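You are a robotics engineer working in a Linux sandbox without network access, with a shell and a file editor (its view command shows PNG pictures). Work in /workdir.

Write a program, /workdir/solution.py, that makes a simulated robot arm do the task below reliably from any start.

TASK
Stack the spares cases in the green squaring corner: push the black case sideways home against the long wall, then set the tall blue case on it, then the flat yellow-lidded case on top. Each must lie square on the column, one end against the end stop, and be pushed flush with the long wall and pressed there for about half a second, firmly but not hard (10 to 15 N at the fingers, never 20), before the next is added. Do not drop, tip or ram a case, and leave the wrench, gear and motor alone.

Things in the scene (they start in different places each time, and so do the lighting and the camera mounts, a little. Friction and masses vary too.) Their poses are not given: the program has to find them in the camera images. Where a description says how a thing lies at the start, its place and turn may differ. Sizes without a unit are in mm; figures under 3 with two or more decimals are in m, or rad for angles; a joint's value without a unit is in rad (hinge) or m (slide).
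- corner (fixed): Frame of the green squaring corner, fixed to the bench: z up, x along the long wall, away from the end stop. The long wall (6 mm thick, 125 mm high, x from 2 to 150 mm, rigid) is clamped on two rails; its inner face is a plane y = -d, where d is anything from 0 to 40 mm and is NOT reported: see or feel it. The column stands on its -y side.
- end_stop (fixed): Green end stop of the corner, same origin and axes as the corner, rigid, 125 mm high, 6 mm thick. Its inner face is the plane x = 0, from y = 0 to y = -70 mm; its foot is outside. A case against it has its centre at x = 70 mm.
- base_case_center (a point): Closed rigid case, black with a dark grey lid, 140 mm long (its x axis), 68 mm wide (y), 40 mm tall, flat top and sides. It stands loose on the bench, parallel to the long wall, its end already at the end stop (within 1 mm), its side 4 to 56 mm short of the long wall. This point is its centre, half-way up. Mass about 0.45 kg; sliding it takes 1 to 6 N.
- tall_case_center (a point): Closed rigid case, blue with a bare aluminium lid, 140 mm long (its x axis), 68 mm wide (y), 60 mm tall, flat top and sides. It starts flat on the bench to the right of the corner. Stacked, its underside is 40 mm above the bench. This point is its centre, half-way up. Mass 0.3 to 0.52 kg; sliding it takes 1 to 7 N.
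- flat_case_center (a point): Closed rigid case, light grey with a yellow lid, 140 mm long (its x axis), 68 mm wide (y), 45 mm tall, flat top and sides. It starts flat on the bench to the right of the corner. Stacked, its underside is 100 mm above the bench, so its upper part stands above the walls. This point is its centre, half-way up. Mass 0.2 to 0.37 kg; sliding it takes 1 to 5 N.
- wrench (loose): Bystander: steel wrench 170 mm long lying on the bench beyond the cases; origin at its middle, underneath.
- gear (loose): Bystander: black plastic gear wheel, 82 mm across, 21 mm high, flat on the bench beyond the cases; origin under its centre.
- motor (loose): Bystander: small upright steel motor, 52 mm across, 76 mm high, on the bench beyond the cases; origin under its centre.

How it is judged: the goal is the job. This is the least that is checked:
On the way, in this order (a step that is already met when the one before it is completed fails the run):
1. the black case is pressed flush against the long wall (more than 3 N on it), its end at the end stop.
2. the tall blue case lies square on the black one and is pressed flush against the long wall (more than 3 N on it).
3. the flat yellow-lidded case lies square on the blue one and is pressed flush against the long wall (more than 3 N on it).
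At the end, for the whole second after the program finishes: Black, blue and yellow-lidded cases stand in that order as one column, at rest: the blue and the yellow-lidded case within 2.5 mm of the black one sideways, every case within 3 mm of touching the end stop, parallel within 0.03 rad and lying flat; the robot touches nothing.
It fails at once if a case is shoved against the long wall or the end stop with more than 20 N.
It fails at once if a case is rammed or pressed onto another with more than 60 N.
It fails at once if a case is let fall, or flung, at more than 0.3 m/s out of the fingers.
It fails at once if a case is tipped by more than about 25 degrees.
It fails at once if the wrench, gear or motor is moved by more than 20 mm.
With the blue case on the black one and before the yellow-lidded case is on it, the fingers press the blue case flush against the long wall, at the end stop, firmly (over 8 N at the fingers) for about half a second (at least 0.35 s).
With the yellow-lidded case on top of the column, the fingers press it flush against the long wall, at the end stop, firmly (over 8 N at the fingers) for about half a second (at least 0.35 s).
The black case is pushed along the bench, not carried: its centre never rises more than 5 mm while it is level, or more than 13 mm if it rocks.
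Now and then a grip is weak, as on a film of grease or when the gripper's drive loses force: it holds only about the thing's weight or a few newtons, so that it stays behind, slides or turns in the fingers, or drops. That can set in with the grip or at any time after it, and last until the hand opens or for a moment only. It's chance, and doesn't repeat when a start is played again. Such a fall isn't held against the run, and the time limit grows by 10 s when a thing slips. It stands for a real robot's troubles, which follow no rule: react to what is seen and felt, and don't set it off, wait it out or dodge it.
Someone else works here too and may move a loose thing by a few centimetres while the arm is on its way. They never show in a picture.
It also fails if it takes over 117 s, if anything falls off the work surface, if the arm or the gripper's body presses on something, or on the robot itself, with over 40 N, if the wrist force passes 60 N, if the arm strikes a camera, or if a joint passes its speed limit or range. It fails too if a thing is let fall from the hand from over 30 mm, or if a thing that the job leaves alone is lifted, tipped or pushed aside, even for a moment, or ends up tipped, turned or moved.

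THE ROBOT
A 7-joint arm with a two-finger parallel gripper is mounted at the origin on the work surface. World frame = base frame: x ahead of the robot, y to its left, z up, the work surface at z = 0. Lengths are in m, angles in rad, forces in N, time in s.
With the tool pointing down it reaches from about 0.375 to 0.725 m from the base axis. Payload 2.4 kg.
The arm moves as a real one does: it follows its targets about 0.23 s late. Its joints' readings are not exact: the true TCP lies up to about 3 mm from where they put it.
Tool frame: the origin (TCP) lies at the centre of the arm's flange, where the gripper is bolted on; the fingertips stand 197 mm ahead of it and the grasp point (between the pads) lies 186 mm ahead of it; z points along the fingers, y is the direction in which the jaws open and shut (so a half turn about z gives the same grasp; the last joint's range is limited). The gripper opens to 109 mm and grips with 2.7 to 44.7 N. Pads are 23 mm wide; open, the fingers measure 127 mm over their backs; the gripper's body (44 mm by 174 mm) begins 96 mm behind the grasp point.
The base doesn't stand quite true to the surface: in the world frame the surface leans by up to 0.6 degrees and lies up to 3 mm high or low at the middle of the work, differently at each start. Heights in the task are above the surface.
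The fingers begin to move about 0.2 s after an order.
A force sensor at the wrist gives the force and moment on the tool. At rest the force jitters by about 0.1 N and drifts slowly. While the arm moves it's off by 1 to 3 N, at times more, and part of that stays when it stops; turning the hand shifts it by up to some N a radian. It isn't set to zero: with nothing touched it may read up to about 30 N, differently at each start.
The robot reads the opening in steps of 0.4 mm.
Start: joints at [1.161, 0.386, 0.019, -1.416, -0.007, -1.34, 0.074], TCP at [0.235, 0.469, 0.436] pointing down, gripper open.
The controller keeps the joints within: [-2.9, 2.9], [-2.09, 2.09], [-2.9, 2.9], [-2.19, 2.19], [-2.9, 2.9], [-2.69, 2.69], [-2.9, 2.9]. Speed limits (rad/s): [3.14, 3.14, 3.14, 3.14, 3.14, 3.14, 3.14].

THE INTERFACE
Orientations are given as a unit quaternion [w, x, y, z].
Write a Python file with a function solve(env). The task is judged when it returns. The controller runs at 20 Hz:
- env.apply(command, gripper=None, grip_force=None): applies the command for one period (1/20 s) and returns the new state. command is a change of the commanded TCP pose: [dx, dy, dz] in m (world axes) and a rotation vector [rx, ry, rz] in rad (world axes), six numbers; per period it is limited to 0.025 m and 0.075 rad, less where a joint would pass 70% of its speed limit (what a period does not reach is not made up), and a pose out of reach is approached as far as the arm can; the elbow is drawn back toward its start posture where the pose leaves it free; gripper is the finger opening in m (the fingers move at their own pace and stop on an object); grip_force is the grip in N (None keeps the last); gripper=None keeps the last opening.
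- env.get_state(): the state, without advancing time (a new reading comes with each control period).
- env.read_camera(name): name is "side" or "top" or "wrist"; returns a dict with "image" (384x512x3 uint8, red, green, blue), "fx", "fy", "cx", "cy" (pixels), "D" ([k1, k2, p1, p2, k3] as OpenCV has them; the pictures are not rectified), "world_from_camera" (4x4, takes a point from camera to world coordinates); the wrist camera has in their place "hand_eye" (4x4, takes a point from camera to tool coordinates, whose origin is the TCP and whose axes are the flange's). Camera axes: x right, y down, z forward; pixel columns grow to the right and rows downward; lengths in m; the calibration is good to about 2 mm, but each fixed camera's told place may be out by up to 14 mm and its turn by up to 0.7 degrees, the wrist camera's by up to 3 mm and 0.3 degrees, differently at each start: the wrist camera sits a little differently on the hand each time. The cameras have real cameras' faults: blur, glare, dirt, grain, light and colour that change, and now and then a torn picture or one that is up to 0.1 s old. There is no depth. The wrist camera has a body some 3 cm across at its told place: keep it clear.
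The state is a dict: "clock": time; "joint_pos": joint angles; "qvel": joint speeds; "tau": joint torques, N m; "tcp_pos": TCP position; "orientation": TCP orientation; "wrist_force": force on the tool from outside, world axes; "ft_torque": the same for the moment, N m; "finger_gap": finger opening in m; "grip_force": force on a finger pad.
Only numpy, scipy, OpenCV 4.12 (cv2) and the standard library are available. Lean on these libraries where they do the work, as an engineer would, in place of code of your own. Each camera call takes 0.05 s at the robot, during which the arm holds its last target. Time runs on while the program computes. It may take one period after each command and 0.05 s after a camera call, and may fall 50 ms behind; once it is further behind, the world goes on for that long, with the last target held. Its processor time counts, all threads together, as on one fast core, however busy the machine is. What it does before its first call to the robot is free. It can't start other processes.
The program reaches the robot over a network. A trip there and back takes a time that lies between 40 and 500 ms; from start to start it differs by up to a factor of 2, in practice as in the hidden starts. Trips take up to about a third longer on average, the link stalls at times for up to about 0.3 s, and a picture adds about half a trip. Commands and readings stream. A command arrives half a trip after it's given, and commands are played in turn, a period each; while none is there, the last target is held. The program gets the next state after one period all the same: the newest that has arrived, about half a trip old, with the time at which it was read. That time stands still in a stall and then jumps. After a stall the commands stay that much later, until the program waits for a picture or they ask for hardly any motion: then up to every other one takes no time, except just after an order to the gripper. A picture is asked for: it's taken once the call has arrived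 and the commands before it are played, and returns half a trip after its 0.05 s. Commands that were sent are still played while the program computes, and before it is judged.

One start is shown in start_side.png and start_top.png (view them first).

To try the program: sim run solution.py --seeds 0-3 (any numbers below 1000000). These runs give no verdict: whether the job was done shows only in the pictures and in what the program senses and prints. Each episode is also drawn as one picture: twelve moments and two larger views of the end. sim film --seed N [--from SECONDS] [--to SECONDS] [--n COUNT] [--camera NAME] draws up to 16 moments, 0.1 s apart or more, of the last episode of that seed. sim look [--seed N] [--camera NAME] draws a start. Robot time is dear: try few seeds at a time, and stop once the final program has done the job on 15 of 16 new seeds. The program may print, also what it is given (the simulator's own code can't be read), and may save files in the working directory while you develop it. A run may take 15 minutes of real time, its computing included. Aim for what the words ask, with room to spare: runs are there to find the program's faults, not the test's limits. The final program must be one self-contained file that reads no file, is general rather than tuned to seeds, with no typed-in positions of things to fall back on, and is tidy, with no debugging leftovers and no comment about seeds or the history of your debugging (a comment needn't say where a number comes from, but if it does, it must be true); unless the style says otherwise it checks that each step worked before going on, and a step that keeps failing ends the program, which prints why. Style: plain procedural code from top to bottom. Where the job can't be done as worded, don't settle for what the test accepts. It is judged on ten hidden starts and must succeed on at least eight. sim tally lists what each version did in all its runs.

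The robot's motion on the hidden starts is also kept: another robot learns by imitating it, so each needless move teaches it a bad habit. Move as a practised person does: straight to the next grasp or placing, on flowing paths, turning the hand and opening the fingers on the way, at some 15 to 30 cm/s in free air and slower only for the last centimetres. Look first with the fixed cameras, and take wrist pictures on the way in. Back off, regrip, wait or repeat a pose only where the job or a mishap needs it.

View /workdir/start_side.png

View /workdir/start_top.png

```bash
cd /workdir; ls -la; sim --help; sim run --help; sim look --help; sim film --help; nproc; python3 -V
```

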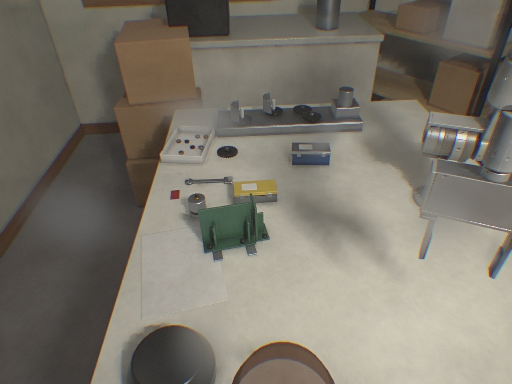

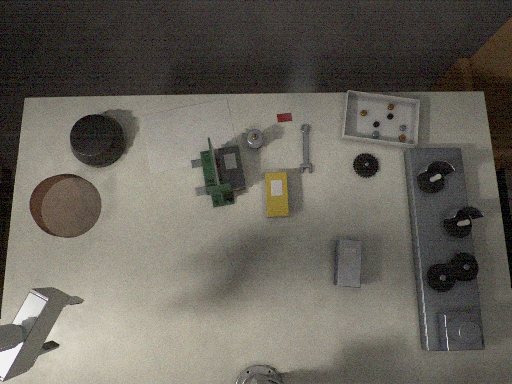

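```text
total 644
drwxr-xr-x  3 agent agent   4096 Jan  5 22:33 .
drwxr-xr-x 23 root  root    4096 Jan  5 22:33 ..
drwxr-xr-x  2 agent agent   4096 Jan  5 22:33 pics
-rw-r--r--  1 agent agent 241835 Jan  1  1970 start_side.png
-rw-r--r--  1 agent agent 397963 Jan  1  1970 start_top.png
usage: sim [-h] {run,look,film,tally} ...

positional arguments:
  {run,look,film,tally}

options:
  -h, --help            show this help message and exit
usage: sim run [-h] [--seeds SEEDS] [--film] program

positional arguments:
  program

options:
  -h, --help     show this help message and exit
  --seeds SEEDS
  --film
usage: sim look [-h] [--seed SEED] [--camera CAMERA]

options:
  -h, --help       show this help message and exit
  --seed SEED
  --camera CAMERA
usage: sim film [-h] [--seed SEED] [--from START] [--to STOP] [--n N]
                [--camera CAMERA]

options:
  -h, --help       show this help message and exit
  --seed SEED
  --from START
  --to STOP
  --n N
  --camera CAMERA
4
Python 3.13.15
```

```bash
cd /workdir; mkdir -p d; cat > probe.py <<'E'
import numpy as np, pickle, time, os
def solve(env):
    s=env.get_state(); print(s)
    out={'s':s}
    for n in ['top','side','wrist']:
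        c=env.read_camera(n); out[n]=c
        print(n,{k:v for k,v in c.items() if k!='image'}, env.get_state()['clock'])
    pickle.dump(out,open('/workdir/d/p_%d.pkl'%(int(out['top']['image'].astype(int).sum())%100000),'wb'))
    print('id',int(out['top']['image'].astype(int).sum())%100000)
E
time sim run probe.py --seeds 0-1; ls d pics; sim look --seed 2; sim look --seed 2 --camera top; python3 -c "import cv2,scipy,matplotlib"
```

```text
seed 0: ran (2.28 s)
  peaks (forces smoothed over 0.04 s; joint_speed as a share of its limit): {'wrist_N': 0.01, 'joint_speed': 0.0}
  printed:
    {'clock': 0.0, 'joint_pos': array([ 1.16235923,  0.38828187,  0.02198329, -1.41637686, -0.00472245,
           -1.33778795,  0.07577572]), 'qvel': array([-0.00117027, -0.00058269, -0.00108632,  0.00048754,  0.0006924 ,
            0.00143878,  0.00028191]), 'tau': array([-1.34304590e-01, -1.95005998e+01, -1.05745859e+00,  1.03737638e+01,
           -3.72556097e-01, -3.42536538e-02,  1.34495252e-02]), 'tcp_pos': array([0.2336877 , 0.47116456, 0.43430291]), 'orientation': array([-0.00128188,  0.85041851,  0.52610335, -0.00140614]), 'wrist_force': array([  3.59313575,   6.8552881 , -11.47937179]), 'ft_torque': array([ 0.15962293, -0.20628165, -0.07432057]), 'grip_force': 0.0, 'finger_gap': 0.109028}
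    top {'fx': 370.49066666666664, 'fy': 370.3306666666667, 'cx': 255.6653333333333, 'cy': 195.94799999999998, 'D': array([-7.390e-03, -5.318e-02, -5.800e-04,  2.000e-05,  3.621e-02]), 'world_from_camera': array([[-0.03182092, -0.97951608,  0.19883583,  0.36689706],
           [-0.99945896,  0.03283981,  0.0018277 , -0.01270392],
           [-0.00831999, -0.19867009, -0.98003111,  1.17517818],
           [ 0.        ,  0.        ,  0.        ,  1.        ]])} 0.225
    side {'fx': 369.616, 'fy': 369.728, 'cx': 258.42266666666666, 'cy': 193.20133333333334, 'D': array([ 5.900e-03, -4.444e-02, -1.500e-04, -7.000e-05,  3.001e-02]), 'world_from_camera': array([[-0.99972543, -0.02182096, -0.00853931,  0.60029596],
           [-0.00682441,  0.61976394, -0.78475862,  0.89011172],
           [ 0.02241654, -0.78448486, -0.61974269,  0.75252225],
           [ 0.        ,  0.        ,  0.        ,  1.        ]])} 0.5583
    wrist {'fx': 338.34666666666664, 'fy': 338.34666666666664, 'cx': 255.17999999999998, 'cy': 186.59333333333333, 'D': array([0.0232, 0.    , 0.    , 0.    , 0.    ]), 'hand_eye': array([[ 2.34708904e-04, -9.61444548e-01, -2.74998774e-01,
             8.21147939e-02],
           [ 9.99999276e-01, -9.90044272e-05,  1.19962717e-03,
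            -2.31688741e-02],
           [-1.18060110e-03, -2.74998856e-01,  9.61443828e-01,
             2.03509048e-02],
           [ 0.00000000e+00,  0.00000000e+00,  0.00000000e+00,
             1.00000000e+00]])} 0.8667
    id 95858
seed 1: ran (2.61 s)
  peaks (forces smoothed over 0.04 s; joint_speed as a share of its limit): {'wrist_N': 0.28, 'joint_speed': 0.0}
  printed:
    {'clock': 0.0, 'joint_pos': array([ 1.16326925,  0.38573207,  0.02180097, -1.41638089, -0.00556661,
           -1.3379114 ,  0.07339352]), 'qvel': array([-0.00538206, -0.00042397,  0.00130965,  0.001958  ,  0.00490501,
            0.00019459, -0.00266375]), 'tau': array([-2.05207734e-01, -2.39963356e+01, -1.07192318e+00,  1.04364503e+01,
           -3.70321232e-01, -6.48891056e-03,  1.32431258e-02]), 'tcp_pos': array([0.23321259, 0.47078942, 0.43567552]), 'orientation': array([-1.61308591e-03,  8.49543780e-01,  5.27515632e-01, -1.48477990e-04]), 'wrist_force': array([ 1.00685357, -6.57150801, -2.96108694]), 'ft_torque': array([-0.0680064 ,  0.02383116, -0.08559345]), 'grip_force': 0.0, 'finger_gap': 0.109028}
    top {'fx': 370.49066666666664, 'fy': 370.3306666666667, 'cx': 255.6653333333333, 'cy': 195.94799999999998, 'D': array([-7.390e-03, -5.318e-02, -5.800e-04,  2.000e-05,  3.621e-02]), 'world_from_camera': array([[-0.04057111, -0.97905464,  0.19951439,  0.34913512],
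           [-0.99908215,  0.04249649,  0.00537562,  0.0080808 ],
           [-0.01374169, -0.19911317, -0.97988015,  1.18908284],
           [ 0.        ,  0.        ,  0.        ,  1.        ]])} 0.3167
    side {'fx': 369.616, 'fy': 369.728, 'cx': 258.42266666666666, 'cy': 193.20133333333334, 'D': array([ 5.900e-03, -4.444e-02, -1.500e-04, -7.000e-05,  3.001e-02]), 'world_from_camera': array([[-0.99961727,  0.02142748, -0.01749781,  0.60625055],
           [ 0.02699471,  0.61720777, -0.78633699,  0.90820046],
           [-0.00604944, -0.78650838, -0.61754997,  0.7594783 ],
           [ 0.        ,  0.        ,  0.        ,  1.        ]])} 0.7083
    wrist {'fx': 338.34666666666664, 'fy': 338.34666666666664, 'cx': 255.17999999999998, 'cy': 186.59333333333333, 'D': array([0.0232, 0.    , 0.    , 0.    , 0.    ]), 'hand_eye': array([[ 2.34708904e-04, -9.61444548e-01, -2.74998774e-01,
             8.21149356e-02],
           [ 9.99999276e-01, -9.90044272e-05,  1.19962717e-03,
            -2.31697449e-02],
           [-1.18060110e-03, -2.74998856e-01,  9.61443828e-01,
             2.03489571e-02],
           [ 0.00000000e+00,  0.00000000e+00,  0.00000000e+00,
             1.00000000e+00]])} 1.1167
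    id 89085
2 run
d:
p_89085.pkl
p_95858.pkl

pics:
picture: /workdir/pics/look_1.png
picture: /workdir/pics/look_2.png

real	0m7.030s
user	0m0.040s
sys	0m0.004s
Traceback (most recent call last):
  File "<string>", line 1, in <module>
    import cv2,scipy,matplotlib
ModuleNotFoundError: No module named 'matplotlib'
```

```bash
cd /workdir; for s in 3 4 5 6 7 8 9 10; do sim look --seed $s --camera top; done; sim look --seed 3 --camera wrist; ls pics; python3 -c "
import cv2,numpy as np
I=[cv2.imread('pics/look_%d.png'%i) for i in range(2,11)]
print(I[0].shape)
cv2.imwrite('m.png',np.vstack([np.hstack(I[i*3:i*3+3]) for i in range(3)]))"
```

View /workdir/m.png

View /workdir/pics/look_1.png

```text
picture: /workdir/pics/look_3.png
picture: /workdir/pics/look_4.png
picture: /workdir/pics/look_5.png
picture: /workdir/pics/look_6.png
picture: /workdir/pics/look_7.png
picture: /workdir/pics/look_8.png
picture: /workdir/pics/look_9.png
picture: /workdir/pics/look_10.png
picture: /workdir/pics/look_11.png
look_1.png
look_10.png
look_11.png
look_2.png
look_3.png
look_4.png
look_5.png
look_6.png
look_7.png
look_8.png
look_9.png
(384, 512, 3)
```

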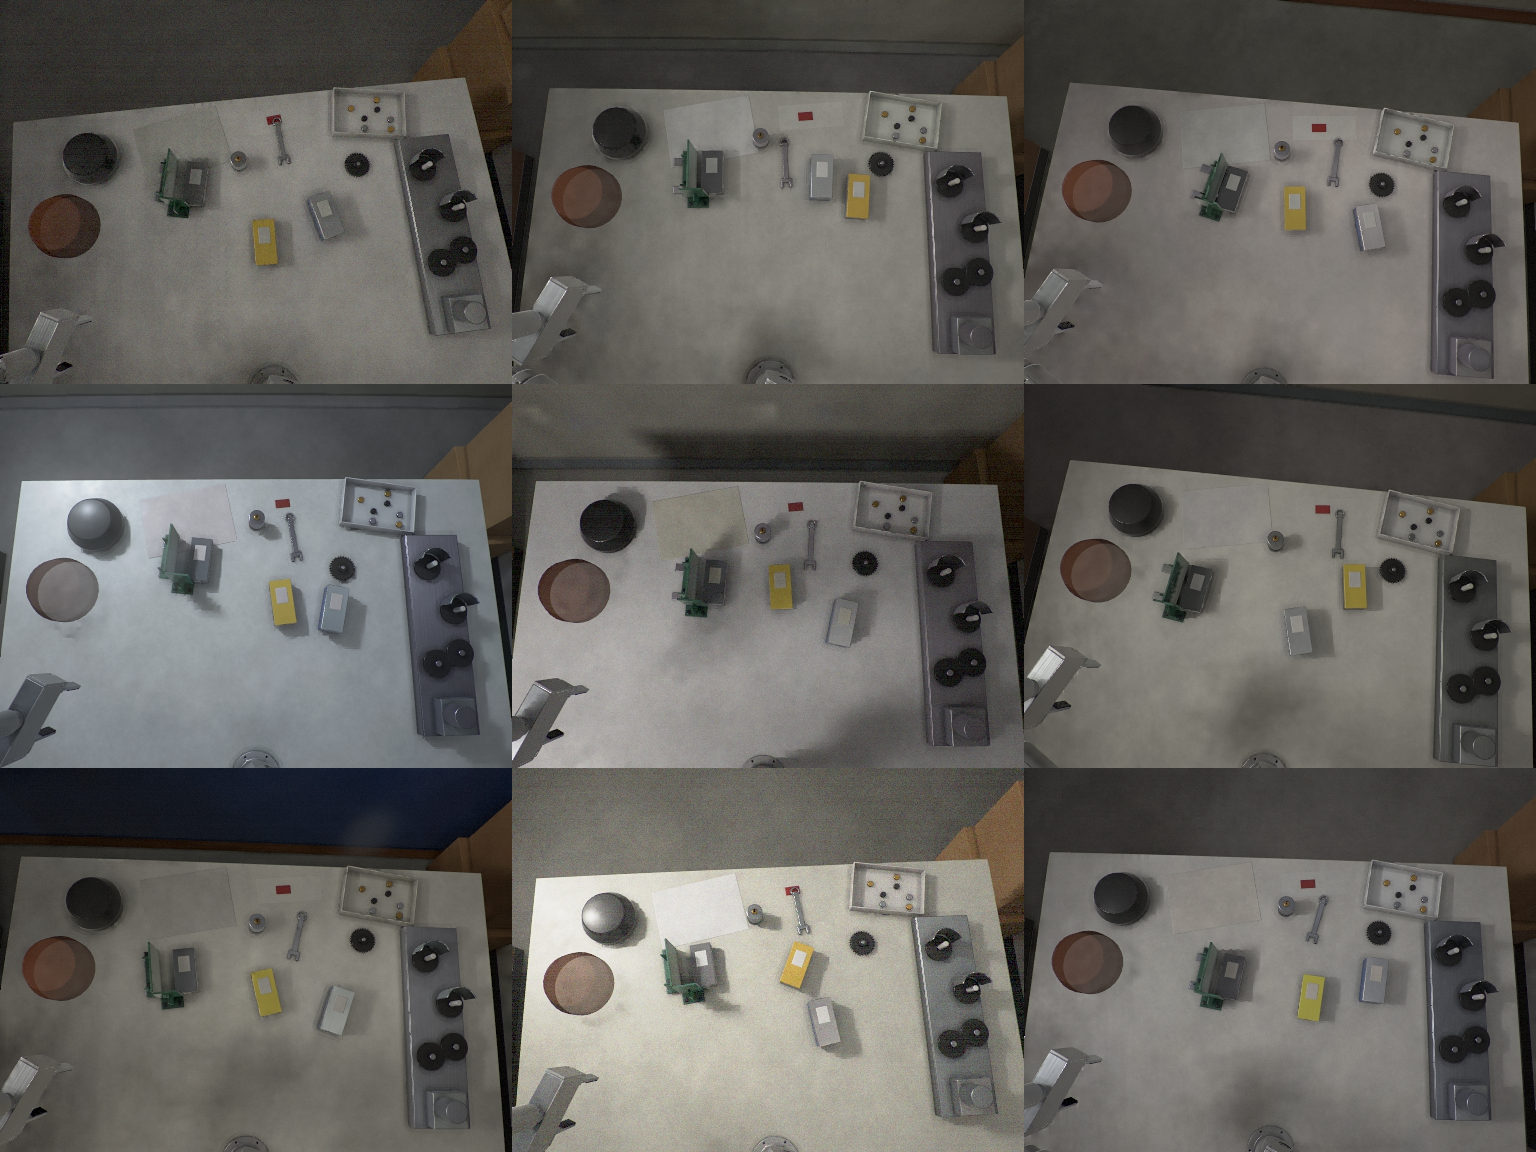

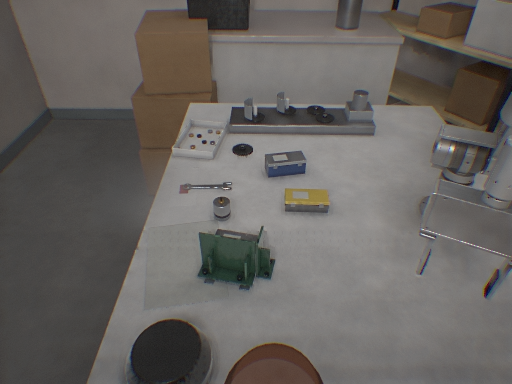

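```bash
cd /workdir; cat > probe.py <<'E'
import numpy as np, pickle, cv2
from scipy.spatial.transform import Rotation as Rot
def ground(c,uv,z):
    K=np.array([[c['fx'],0,c['cx']],[0,c['fy'],c['cy']],[0,0,1]]);T=c['world_from_camera']
    n=cv2.undistortPoints(np.array(uv,float).reshape(-1,1,2),K,c['D']).reshape(2)
    d=T[:3,:3]@np.r_[n,1]; return T[:3,3]+d*(z-T[2,3])/d[2]
def blob(c,lo,hi):
    h=cv2.cvtColor(cv2.GaussianBlur(c['image'],(0,0),1.2),cv2.COLOR_RGB2HSV)
    m=cv2.inRange(h,lo,hi); m[:120]=0; m[:,400:]=0
    n,l,st,ce=cv2.connectedComponentsWithStats(m); return ce[1+np.argmax(st[1:,4])]
def solve(env):
    s=env.get_state(); out={'s':s,'w':[],'log':[]}
    for n in ['top','side']: out[n]=env.read_camera(n)
    g=ground(out['top'],blob(out['top'],(50,70,15),(90,255,255)),0.06)
    y=ground(out['top'],blob(out['top'],(18,120,70),(35,255,255)),0.045)
    print(g,y)
    p=s['tcp_pos'].copy(); R=Rot.from_quat(s['orientation'],scalar_first=True)
    def go(q,T):
        nonlocal p,R
        R1=Rot.from_euler('x',np.pi); rv=(R1*R.inv()).as_rotvec(); d=np.array(q)-p
        t=np.linspace(0,1,int(T*20)+1); u=np.diff(10*t**3-15*t**4+6*t**5)
        for k in list(u)+[0]*12:
            st=env.apply(np.r_[d*k,rv*k]); p=p+d*k; out['log'].append((p.copy(),st))
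        R=R1
        c=env.read_camera('wrist'); out['w'].append((c,env.get_state()))
        print(p,env.get_state()['tcp_pos'],env.get_state()['orientation'],env.get_state()['wrist_force'])
    go([g[0]+.02,g[1]-.17,.197+.13],2.2)
    go([y[0],y[1],.197+.10],1.8)
    i=int(out['top']['image'].astype(int).sum())%100000
    pickle.dump(out,open('/workdir/d/q_%d.pkl'%i,'wb')); print('id',i)
E
sim run probe.py --seeds 2-7; python3 -c "
import cv2,numpy as np,pickle,glob
I=[c['image'][...,::-1] for f in sorted(glob.glob('d/q_*')) for c,s in pickle.load(open(f,'rb'))['w']]
cv2.imwrite('m.png',np.vstack([np.hstack(I[i*4:i*4+4]) for i in range(3)]))
o=pickle.load(open(sorted(glob.glob('d/q_*'))[0],'rb'))
np.set_printoptions(precision=4,suppress=True,linewidth=200)
for p,s in o['log'][:60]: print(round(s['clock'],3),p,s['tcp_pos'],s['wrist_force'].round(1))
"
```

View /workdir/m.png

```text
seed 2: ran (8.15 s)
  peaks (forces smoothed over 0.04 s; joint_speed as a share of its limit): {'wrist_N': 0.91, 'joint_speed': 0.25}
  printed:
    [0.59161175 0.2362023  0.06      ] [ 0.44619316 -0.01843956  0.045     ]
    [0.61161175 0.0662023  0.327     ] [0.61271835 0.06718628 0.32767065] [1.58024447e-03 9.99998064e-01 1.11109878e-03 3.74565004e-04] [-1.17890061 -2.74057189 -9.43002446]
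    [ 0.44619316 -0.01843956  0.297     ] [ 0.44710871 -0.01856581  0.29822055] [1.44260440e-03 9.99998236e-01 2.00187248e-04 1.18624552e-03] [ -0.46673135  -3.05861104 -10.06084437]
    id 47886
seed 3: ran (8.42 s)
  peaks (forces smoothed over 0.04 s; joint_speed as a share of its limit): {'wrist_N': 0.89, 'joint_speed': 0.25}; upsets: ['tall_case was moved 25 mm at 2.9 s']
  printed:
    [0.55857657 0.22652897 0.06      ] [ 0.57061519 -0.2738768   0.045     ]
    [0.57857657 0.05652897 0.327     ] [0.57941162 0.05681138 0.32782764] [1.91299650e-03 9.99997782e-01 7.39706988e-04 4.78776733e-04] [ 3.0937111  -0.56674438  0.24332364]
    [ 0.57061519 -0.2738768   0.297     ] [ 0.57221424 -0.27278356  0.29768688] [1.82312492e-03 9.99996352e-01 1.92727829e-03 5.06914673e-04] [ 3.36911251 -0.41007272  0.07983834]
    id 94810
seed 4: ran (8.25 s)
  peaks (forces smoothed over 0.04 s; joint_speed as a share of its limit): {'wrist_N': 0.88, 'joint_speed': 0.24}
  printed:
    [0.51699741 0.21454433 0.06      ] [ 0.54487244 -0.0396194   0.045     ]
    [0.53699741 0.04454433 0.327     ] [0.5398216  0.04330358 0.32685721] [ 1.96426228e-03  9.99994159e-01 -2.72267944e-03 -6.40184905e-04] [-8.13926244  1.06674858 -2.66106512]
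    [ 0.54487244 -0.0396194   0.297     ] [ 0.54727376 -0.04109131  0.29650663] [ 0.00188671  0.99999362 -0.00279975 -0.00117094] [-7.97400808  1.01392232 -2.32655684]
    id 58172
seed 5: ran (8.54 s)
  peaks (forces smoothed over 0.04 s; joint_speed as a share of its limit): {'wrist_N': 1.01, 'joint_speed': 0.25}
  printed:
    [0.58148091 0.20142072 0.06      ] [ 0.49502779 -0.09055522  0.045     ]
    [0.60148091 0.03142072 0.327     ] [0.60452986 0.03121841 0.32770925] [ 1.94114577e-03  9.99997759e-01 -7.32872609e-04  4.20241611e-04] [ 2.75190873 -8.55811131 -1.48564397]
    [ 0.49502779 -0.09055522  0.297     ] [ 0.49765167 -0.09129134  0.29825011] [ 1.81788116e-03  9.99997579e-01 -1.04932524e-03  6.61047091e-04] [ 2.69703295 -8.45900051 -1.62827681]
    id 69426
seed 6: ran (8.07 s)
  peaks (forces smoothed over 0.04 s; joint_speed as a share of its limit): {'wrist_N': 0.95, 'joint_speed': 0.24}
  printed:
    [0.49803156 0.20223462 0.06      ] [ 0.56696255 -0.05326054  0.045     ]
    [0.51803156 0.03223462 0.327     ] [0.52083319 0.03200131 0.32690303] [ 1.97142051e-03  9.99997635e-01 -4.49682721e-04 -8.01265843e-04] [-2.87016833  7.80997676  0.84966487]
    [ 0.56696255 -0.05326054  0.297     ] [ 0.56991777 -0.05471582  0.29627284] [ 0.00188971  0.99999609 -0.00147712 -0.00143925] [-2.86963306  7.88575455  0.92598073]
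    id 6944
seed 7: ran (8.49 s)
  peaks (forces smoothed over 0.04 s; joint_speed as a share of its limit): {'wrist_N': 0.96, 'joint_speed': 0.25}
  printed:
    [0.45149114 0.32111152 0.06      ] [ 0.5869106  -0.22138155  0.045     ]
    [0.47149114 0.15111152 0.327     ] [0.47161376 0.15313631 0.32802583] [1.68506355e-03 9.99995370e-01 2.47017716e-03 5.65398905e-04] [ 1.53601654 -7.35123538  0.8133789 ]
    [ 0.5869106  -0.22138155  0.297     ] [ 0.58818439 -0.22075593  0.2976007 ] [1.78804276e-03 9.99997300e-01 1.42755346e-03 4.06359085e-04] [ 1.85780391 -7.50632956  0.75652638]
    id 31293
seed 2 drawn, picture: /workdir/pics/film_8_2.png
seed 3 drawn, picture: /workdir/pics/film_8_3.png
seed 4 drawn, picture: /workdir/pics/film_8_4.png
seed 5 drawn, picture: /workdir/pics/film_8_5.png
seed 6 drawn, picture: /workdir/pics/film_8_6.png
seed 7 drawn, picture: /workdir/pics/film_8_7.png
6 run
0.883 [0.235  0.4692 0.4346] [0.2349 0.4692 0.4347] [ 1.9 -6.4  0.9]
0.933 [0.2351 0.4689 0.4345] [0.2349 0.4692 0.4347] [ 1.8 -6.5  0.8]
0.983 [0.2356 0.4683 0.4343] [0.2349 0.4692 0.4347] [ 1.9 -6.3  0.7]
1.033 [0.2365 0.4671 0.4339] [0.2349 0.4692 0.4347] [ 1.9 -6.4  0.8]
1.092 [0.2378 0.4653 0.4333] [0.2349 0.4692 0.4347] [ 2.  -6.3  0.6]
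1.142 [0.2398 0.4627 0.4324] [0.2349 0.4692 0.4347] [ 2.  -6.3  0.7]
1.2 [0.2423 0.4593 0.4313] [0.2349 0.4692 0.4347] [ 2.1 -6.1  0.7]
1.25 [0.2456 0.4549 0.4298] [0.2349 0.4692 0.4347] [ 1.9 -6.3  0.5]
1.275 [0.2495 0.4497 0.428 ] [0.2349 0.4692 0.4347] [ 1.8 -6.3  0.6]
1.275 [0.2541 0.4435 0.4259] [0.2349 0.4692 0.4347] [ 1.8 -6.3  0.6]
1.275 [0.2594 0.4363 0.4235] [0.2349 0.4692 0.4347] [ 1.8 -6.3  0.6]
1.417 [0.2654 0.4282 0.4208] [0.235  0.4691 0.4349] [ 1.8 -6.4  0.3]
1.5 [0.2721 0.4192 0.4177] [0.2355 0.4683 0.435 ] [ 1.9 -5.9  1. ]
1.533 [0.2794 0.4094 0.4144] [0.2357 0.4676 0.4348] [ 1.7 -6.9  1.3]
1.542 [0.2873 0.3988 0.4108] [0.2358 0.4674 0.4348] [ 1.7 -6.8  1.1]
1.592 [0.2957 0.3876 0.407 ] [0.2362 0.4662 0.4343] [ 1.7 -6.8  0.9]
1.683 [0.3045 0.3756 0.403 ] [0.2394 0.4624 0.4331] [ 1.7 -6.6  0.9]
1.75 [0.3138 0.3632 0.3988] [0.2428 0.4582 0.4318] [ 2.1 -6.9  1.8]
1.8 [0.3233 0.3503 0.3944] [0.2461 0.4541 0.4304] [ 1.7 -7.8  1.7]
1.833 [0.3332 0.3371 0.3899] [0.2487 0.4508 0.4293] [ 1.  -7.4  1.3]
1.883 [0.3431 0.3237 0.3854] [0.2532 0.4451 0.4274] [ 1.7 -6.  -0.1]
1.933 [0.3532 0.3102 0.3808] [0.2584 0.4385 0.4253] [ 2.9 -4.7 -0.6]
1.983 [0.3633 0.2966 0.3762] [0.2642 0.4311 0.4228] [ 3.5 -6.2 -0.2]
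2.05 [0.3733 0.2832 0.3717] [0.2729 0.4199 0.419 ] [ 3.1 -6.4  0.8]
2.1 [0.3831 0.27   0.3672] [0.2801 0.4105 0.4158] [ 1.6 -6.6  0.4]
2.125 [0.3927 0.2571 0.3629] [0.2839 0.4056 0.4142] [ 2.8 -7.3  0.1]
2.175 [0.4019 0.2447 0.3587] [0.2919 0.3951 0.4106] [ 1.5 -6.8 -0.2]
2.233 [0.4108 0.2328 0.3546] [0.3018 0.3822 0.4062] [ 0.8 -6.1  0.7]
2.283 [0.4192 0.2215 0.3508] [0.3108 0.3704 0.4022] [ 0.8 -6.   1. ]
2.35 [0.427  0.2109 0.3472] [0.3232 0.354  0.3967] [ 1.6 -5.9  0.2]
2.4 [0.4343 0.2011 0.3439] [0.3326 0.3412 0.3928] [ 1.9 -5.6  0.8]
2.417 [0.441  0.1921 0.3409] [0.3358 0.3368 0.3916] [ 2.3 -5.3  1.1]
2.467 [0.447  0.184  0.3381] [0.3455 0.3236 0.388 ] [ 2.7 -6.1  1.7]
2.525 [0.4523 0.1769 0.3357] [0.3569 0.3082 0.3831] [ 1.9 -7.   1. ]
2.575 [0.457  0.1707 0.3336] [0.3667 0.295  0.3788] [ 0.8 -7.8  1.8]
2.633 [0.4609 0.1654 0.3318] [0.3779 0.2798 0.3737] [ 1.9 -8.2  1.1]
2.683 [0.4641 0.1611 0.3304] [0.3873 0.2671 0.3694] [ 2.6 -7.1  1.6]
2.75 [0.4667 0.1576 0.3292] [0.3995 0.2504 0.3639] [ 4.4 -7.7  0.6]
2.8 [0.4686 0.155  0.3283] [0.4083 0.2383 0.3599] [ 1.8 -7.5  0.2]
2.85 [0.4699 0.1532 0.3277] [0.4168 0.2264 0.3561] [ 2.7 -6.9 -0.2]
2.892 [0.4708 0.152  0.3273] [0.4235 0.2166 0.353 ] [ 1.9 -7.7 -0.1]
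2.942 [0.4713 0.1514 0.3271] [0.4304 0.2059 0.3493] [ 1.6 -8.2  1. ]
2.983 [0.4715 0.1511 0.327 ] [0.4356 0.198  0.3462] [ 1.2 -8.1  1.6]
3.033 [0.4715 0.1511 0.327 ] [0.4415 0.1893 0.3432] [ 2.  -7.6  0.6]
3.1 [0.4715 0.1511 0.327 ] [0.4487 0.1791 0.3398] [ 2.5 -8.5 -0.7]
3.15 [0.4715 0.1511 0.327 ] [0.4533 0.1725 0.3376] [ 3.  -8.3  0.5]
3.192 [0.4715 0.1511 0.327 ] [0.4567 0.1678 0.336 ] [ 2.  -8.2  1.1]
3.242 [0.4715 0.1511 0.327 ] [0.4603 0.163  0.3344] [ 2.1 -8.2  0.4]
3.3 [0.4715 0.1511 0.327 ] [0.4639 0.1585 0.3328] [ 2.  -8.7  0.8]
3.35 [0.4715 0.1511 0.327 ] [0.4662 0.1558 0.3317] [ 2.1 -7.9  0.7]
3.358 [0.4715 0.1511 0.327 ] [0.4665 0.1555 0.3315] [ 2.  -7.8  1. ]
3.4 [0.4715 0.1511 0.327 ] [0.4679 0.1542 0.3307] [ 1.6 -7.8  1.2]
3.45 [0.4715 0.1511 0.327 ] [0.4691 0.1532 0.3299] [ 1.9 -7.4  1.3]
3.517 [0.4715 0.1511 0.327 ] [0.4702 0.1523 0.3293] [ 1.8 -7.6  0.9]
3.6 [0.4715 0.1511 0.327 ] [0.471  0.1519 0.3288] [ 1.4 -7.1  0.7]
3.65 [0.4715 0.1511 0.327 ] [0.4713 0.1518 0.3285] [ 1.7 -7.3  0.7]
4.225 [0.4715 0.151  0.327 ] [0.4717 0.1528 0.3281] [ 1.8 -7.8  0.6]
4.267 [0.4717 0.1505 0.327 ] [0.4717 0.1524 0.3282] [ 1.8 -7.6  0.6]
4.317 [0.4721 0.1492 0.3268] [0.4718 0.1521 0.3282] [ 1.6 -7.9  0.8]
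4.367 [0.4728 0.1468 0.3267] [0.4718 0.1519 0.3282] [ 2.1 -7.5  0.8]
```

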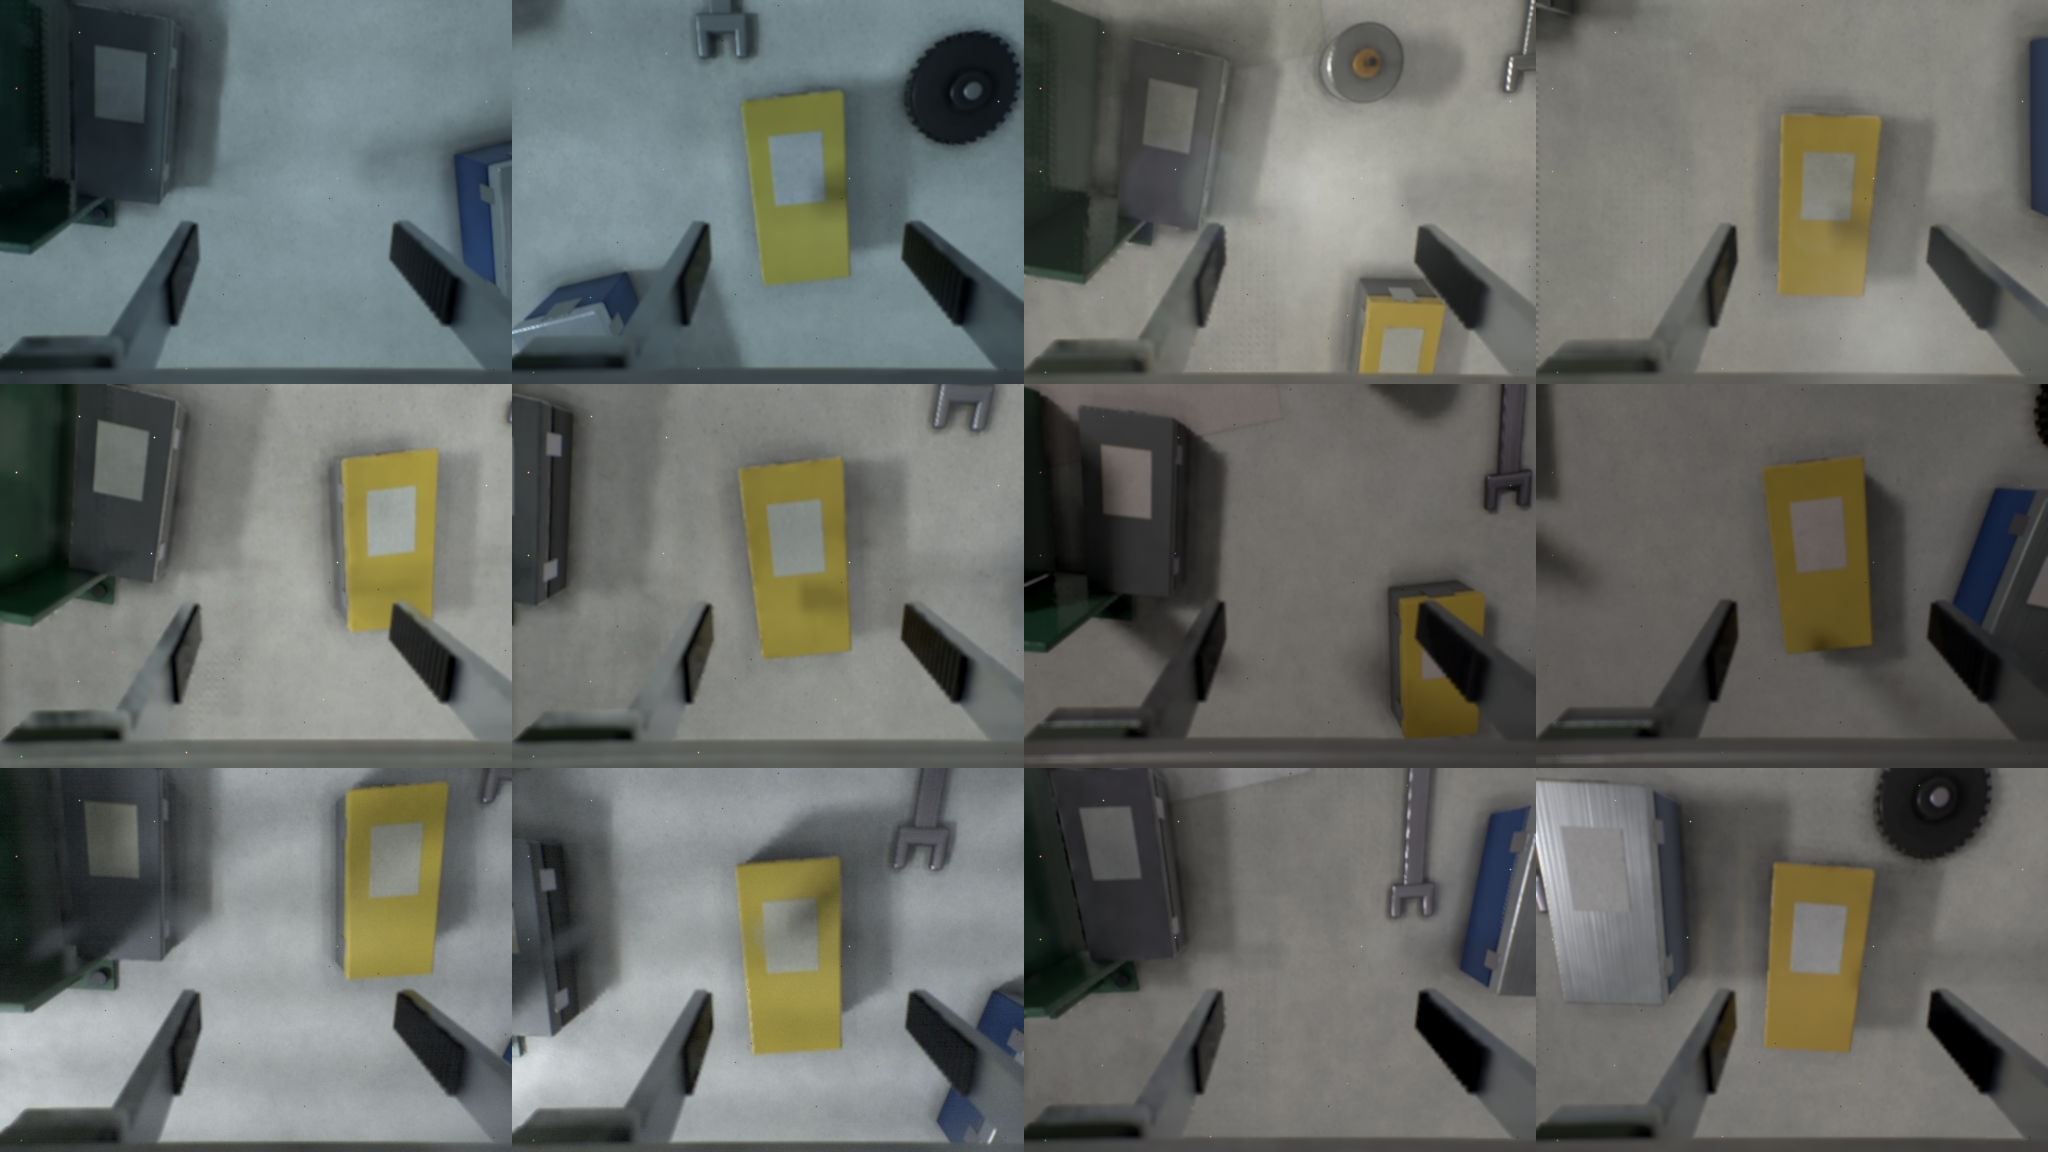

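```bash
cd /workdir; cat > vis.py <<'E'
from types import SimpleNamespace

import cv2
import numpy as np
from scipy.ndimage import map_coordinates
from scipy.optimize import least_squares
from scipy.spatial.transform import Rotation

LENGTH, WIDTH = 0.140, 0.068
HEIGHT = {"black": 0.040, "blue": 0.060, "yellow": 0.045}
WALL_HEIGHT, WALL_THICKNESS = 0.125, 0.006
TIP, FINGER_THICKNESS, PAD_WIDTH = 0.197, 0.009, 0.023


def make_view(shot, state):
    K = np.array([[shot["fx"], 0, shot["cx"]], [0, shot["fy"], shot["cy"]], [0, 0, 1]])
    image = cv2.undistort(cv2.medianBlur(shot["image"], 3), K, np.asarray(shot["D"]))
    bench = np.median(image[140:340:4, 100:400:4].reshape(-1, 3), axis=0)
    view = SimpleNamespace(K=K, image=np.log(image / np.maximum(bench, 1) + 0.15).astype(np.float32))
    view.usable = np.zeros(image.shape[:2], np.uint8)
    view.usable[4:-4, 4:-4] = 1
    if "hand_eye" not in shot:
        view.pose = shot["world_from_camera"]
        return view
    tool = np.eye(4)
    tool[:3, :3] = Rotation.from_quat(np.roll(state["orientation"], -1)).as_matrix()
    tool[:3, 3] = state["tcp_pos"]
    view.pose = tool @ shot["hand_eye"]
    view.usable[-36:] = 0
    half = state["finger_gap"] / 2
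    for side in (-1, 1):
        finger = np.array([[x, side * y, z] for x in (-0.016, 0.016)
                           for y in (half - 0.004, half + FINGER_THICKNESS + 0.004) for z in (0.09, TIP + 0.003)])
        outline = project(view, finger @ tool[:3, :3].T + tool[:3, 3])
        cv2.fillConvexPoly(view.usable, cv2.convexHull(outline.astype(np.int32)), 0)
    return view


def project(view, points):
    local = (points - view.pose[:3, 3]) @ (view.pose[:3, :3] @ view.K.T)
    return local[..., :2] / local[..., 2:]


def point_at_height(view, pixel, z):
    ray = view.pose[:3, :3] @ np.linalg.solve(view.K, [*pixel, 1])
    return view.pose[:3, 3] + ray * (z - view.pose[2, 3]) / ray[2]


def colour_map(view, colour):
    r, g, b = cv2.split(cv2.GaussianBlur(view.image, (0, 0), 1.0))
    strength = {"yellow": (np.minimum(r, g) - b - 0.15) / 0.35 * (r - g < 0.45) * (g > -0.6),
                "blue": (np.minimum(b - r, 2 * (b - g)) - 0.12) / 0.25,
                "green": (np.minimum(g - r, 3 * (g - b)) - 0.06) / 0.16,
                "black": (-np.maximum(np.maximum(r, g), b) - 2 * np.abs(g - r)) / 0.4}[colour]
    return np.clip(strength, 0, 1) * view.usable


def blobs(view, colour, z):
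    mask = cv2.morphologyEx((colour_map(view, colour) > 0.5).astype(np.uint8), cv2.MORPH_CLOSE, np.ones((5, 5)))
    _, _, stats, centres = cv2.connectedComponentsWithStats(mask)
    order = 1 + np.argsort(-stats[1:, cv2.CC_STAT_AREA])
    spots = [point_at_height(view, centres[i], z) for i in order if stats[i, cv2.CC_STAT_AREA] > 25]
    return [p for p in spots if p[0] > 0.2 and 0.3 < np.hypot(p[0], p[1]) < 0.8]


def to_world(poses, points):
    """poses (..., 4): x, y, z, yaw"""
    poses = np.asarray(poses)[..., None, :]
    c, s = np.cos(poses[..., 3]), np.sin(poses[..., 3])
    x, y, z = np.atleast_2d(points).T
    return np.stack([poses[..., 0] + c * x - s * y, poses[..., 1] + s * x + c * y, poses[..., 2] + z], axis=-1)


def to_local(pose, point):
    return Rotation.from_euler("z", -pose[3]).apply(np.asarray(point)[..., :3] - pose[:3])


def edge_points(segments, spacing):
    points, directions = [], []
    for a, b in np.array(segments, float):
        length = np.linalg.norm(b - a)
        count = max(2, round(length / spacing))
        points += [a + (b - a) * (i + 0.5) / count for i in range(count)]
        directions += [(b - a) / length] * count
    return np.array(points), np.array(directions)


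def case_model(view, name, pose):
    """Edges of a case that the camera can see, and points on the faces that carry its colour."""
    a, b, h = LENGTH / 2, WIDTH / 2, HEIGHT[name]
    eye = to_local(pose, view.pose[:3, 3])
    corners = np.array([[a, b], [-a, b], [-a, -b], [a, -b]])
    segments, sides = [], []
    for p, q in zip(corners, np.roll(corners, -1, axis=0)):
        segments.append([[*p, h], [*q, h]])
        middle = (p + q) / 2
        if (eye[:2] - middle) @ middle / np.linalg.norm(middle) > 0.06 * eye[2]:
            segments.append([[*p, 0], [*q, 0]])
            sides += [[*(p + (q - p) * t), z * h] for t in np.linspace(0.05, 0.95, 7) for z in (0.2, 0.55)]
    lid = [[x * a, y * b, h] for x in np.linspace(-0.88, 0.88, 7) for y in (-0.78, 0.78)]
    return segments, np.array(sides if name == "blue" else lid).reshape(-1, 3)


def sample(picture, pixels):
    flat = pixels.reshape(len(pixels), -1, 2).astype(np.float32)
    return cv2.remap(picture, flat, None, cv2.INTER_LINEAR)


def pixel_normals(view, pose, points, directions):
    pixels = project(view, to_world(pose, points))
    along = project(view, to_world(pose, points + 0.001 * directions)) - pixels
    along /= np.linalg.norm(along, axis=-1, keepdims=True)
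    return pixels, along[..., ::-1] * [1, -1]


def edge_score(view, poses, segments, blur):
    smooth = cv2.GaussianBlur(view.image, (0, 0), blur)
    gx, gy = (cv2.Sobel(smooth, cv2.CV_32F, *order, scale=blur / 3) for order in ((1, 0), (0, 1)))
    mean = np.full((1, 3), 1 / 3)
    tensor = cv2.merge([cv2.transform(t, mean) * view.usable for t in (gx * gx, gx * gy, gy * gy)])
    pixels, normals = pixel_normals(view, poses, *edge_points(segments, 0.012))
    xx, xy, yy = np.moveaxis(sample(tensor, pixels), -1, 0)
    nx, ny = np.moveaxis(normals, -1, 0)
    across = np.abs(xx * nx * nx + 2 * xy * nx * ny + yy * ny * ny)
    step = np.maximum(np.sqrt(across) - 2 * np.sqrt(np.abs(xx + yy - across)), 0)
    return np.mean(step / (step + 0.10), axis=-1)


def pose_grid(centre, reach, step, turn, turn_step):
    shifts = np.arange(-reach, reach + 1e-9, step)
    turns = np.arange(-turn, turn + 1e-9, turn_step)
    return centre + np.stack(np.meshgrid(shifts, shifts, [0], turns), axis=-1).reshape(-1, 4)


def search_case(view, name, guess, reach, turn):
    paint = colour_map(view, name)
    pixel_size = np.linalg.norm(view.pose[:3, 3] - guess[:3]) / view.K[0, 0]

    def score(poses, step):
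        segments, painted = case_model(view, name, poses.mean(axis=0))
        value = edge_score(view, poses, segments, max(0.9, 0.55 * step / pixel_size))
        if len(painted):
            value += 0.4 * sample(paint, project(view, to_world(poses, painted))).mean(axis=-1)
        return value

    poses = pose_grid(guess, reach, 0.005, turn, 0.07)
    best = poses[np.argsort(-score(poses, 0.005))[:10]]
    poses = np.vstack([pose_grid(pose, 0.003, 0.0015, 0.04, 0.02) for pose in best])
    values = score(poses, 0.0015)
    return poses[np.argmax(values)], values.max()
E
cat > t1.py <<'E'
from vis import *
import pickle,glob,time
def draw(im,view,pose,segs,col,S,off=(0,0)):
    for s in segs:
        p=((project(view,to_world(pose,np.array(s)))+.5-off)*S).astype(int); cv2.line(im,tuple(p[0]),tuple(p[1]),col,1)
if __name__=='__main__':
  O=[]
  for f in sorted(glob.glob('d/[pq]_*')):
    o=pickle.load(open(f,'rb')); t=time.process_time()
    top=make_view(o['top'],None); side=make_view(o['side'],None)
    g=blobs(top,'green',.06); y=blobs(top,'yellow',.045); b=blobs(side,'blue',.025)
    im=cv2.resize(cv2.undistort(o['top']['image'],top.K,o['top']['D'])[120:300,110:400,::-1],None,fx=2.4,fy=2.4,interpolation=cv2.INTER_CUBIC)
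    print(f,len(g),len(y),len(b))
    for n,gu,r in (('black',[g[0][0]+.04,g[0][1]-.075,0,0],.05),('yellow',[*y[0][:2],0,0],.02),('blue',[b[0][0],b[0][1]-.034,0,0],.045)):
        p,v=search_case(top,n,np.array(gu),r,.56); print('  ',n,p.round(3),(p-gu).round(3),round(v,2))
        draw(im,top,p,case_model(top,n,p)[0],(0,0,255),2.4,(110,120))
    print(time.process_time()-t);O.append(im)
  cv2.imwrite('m.png',np.vstack([np.hstack(O[i:i+2]) for i in range(0,8,2)]))
E
python3 t1.py
```

View /workdir/m.png

```text
d/p_89085.pkl 1 1 2
   black [0.657 0.152 0.    0.19 ] [0.028 0.048 0.    0.19 ] 0.54
   yellow [ 0.548 -0.33   0.    -0.16 ] [ 0.01  -0.002  0.    -0.16 ] 0.94
   blue [ 0.599  0.012  0.    -0.26 ] [-0.013  0.018  0.    -0.26 ] 0.37
0.23767981400000004
d/p_95858.pkl 0 1 2
Traceback (most recent call last):
  File "/workdir/t1.py", line 14, in <module>
    for n,gu,r in (('black',[g[0][0]+.04,g[0][1]-.075,0,0],.05),('yellow',[*y[0][:2],0,0],.02),('blue',[b[0][0],b[0][1]-.034,0,0],.045)):
                             ~^^^
IndexError: list index out of range
```

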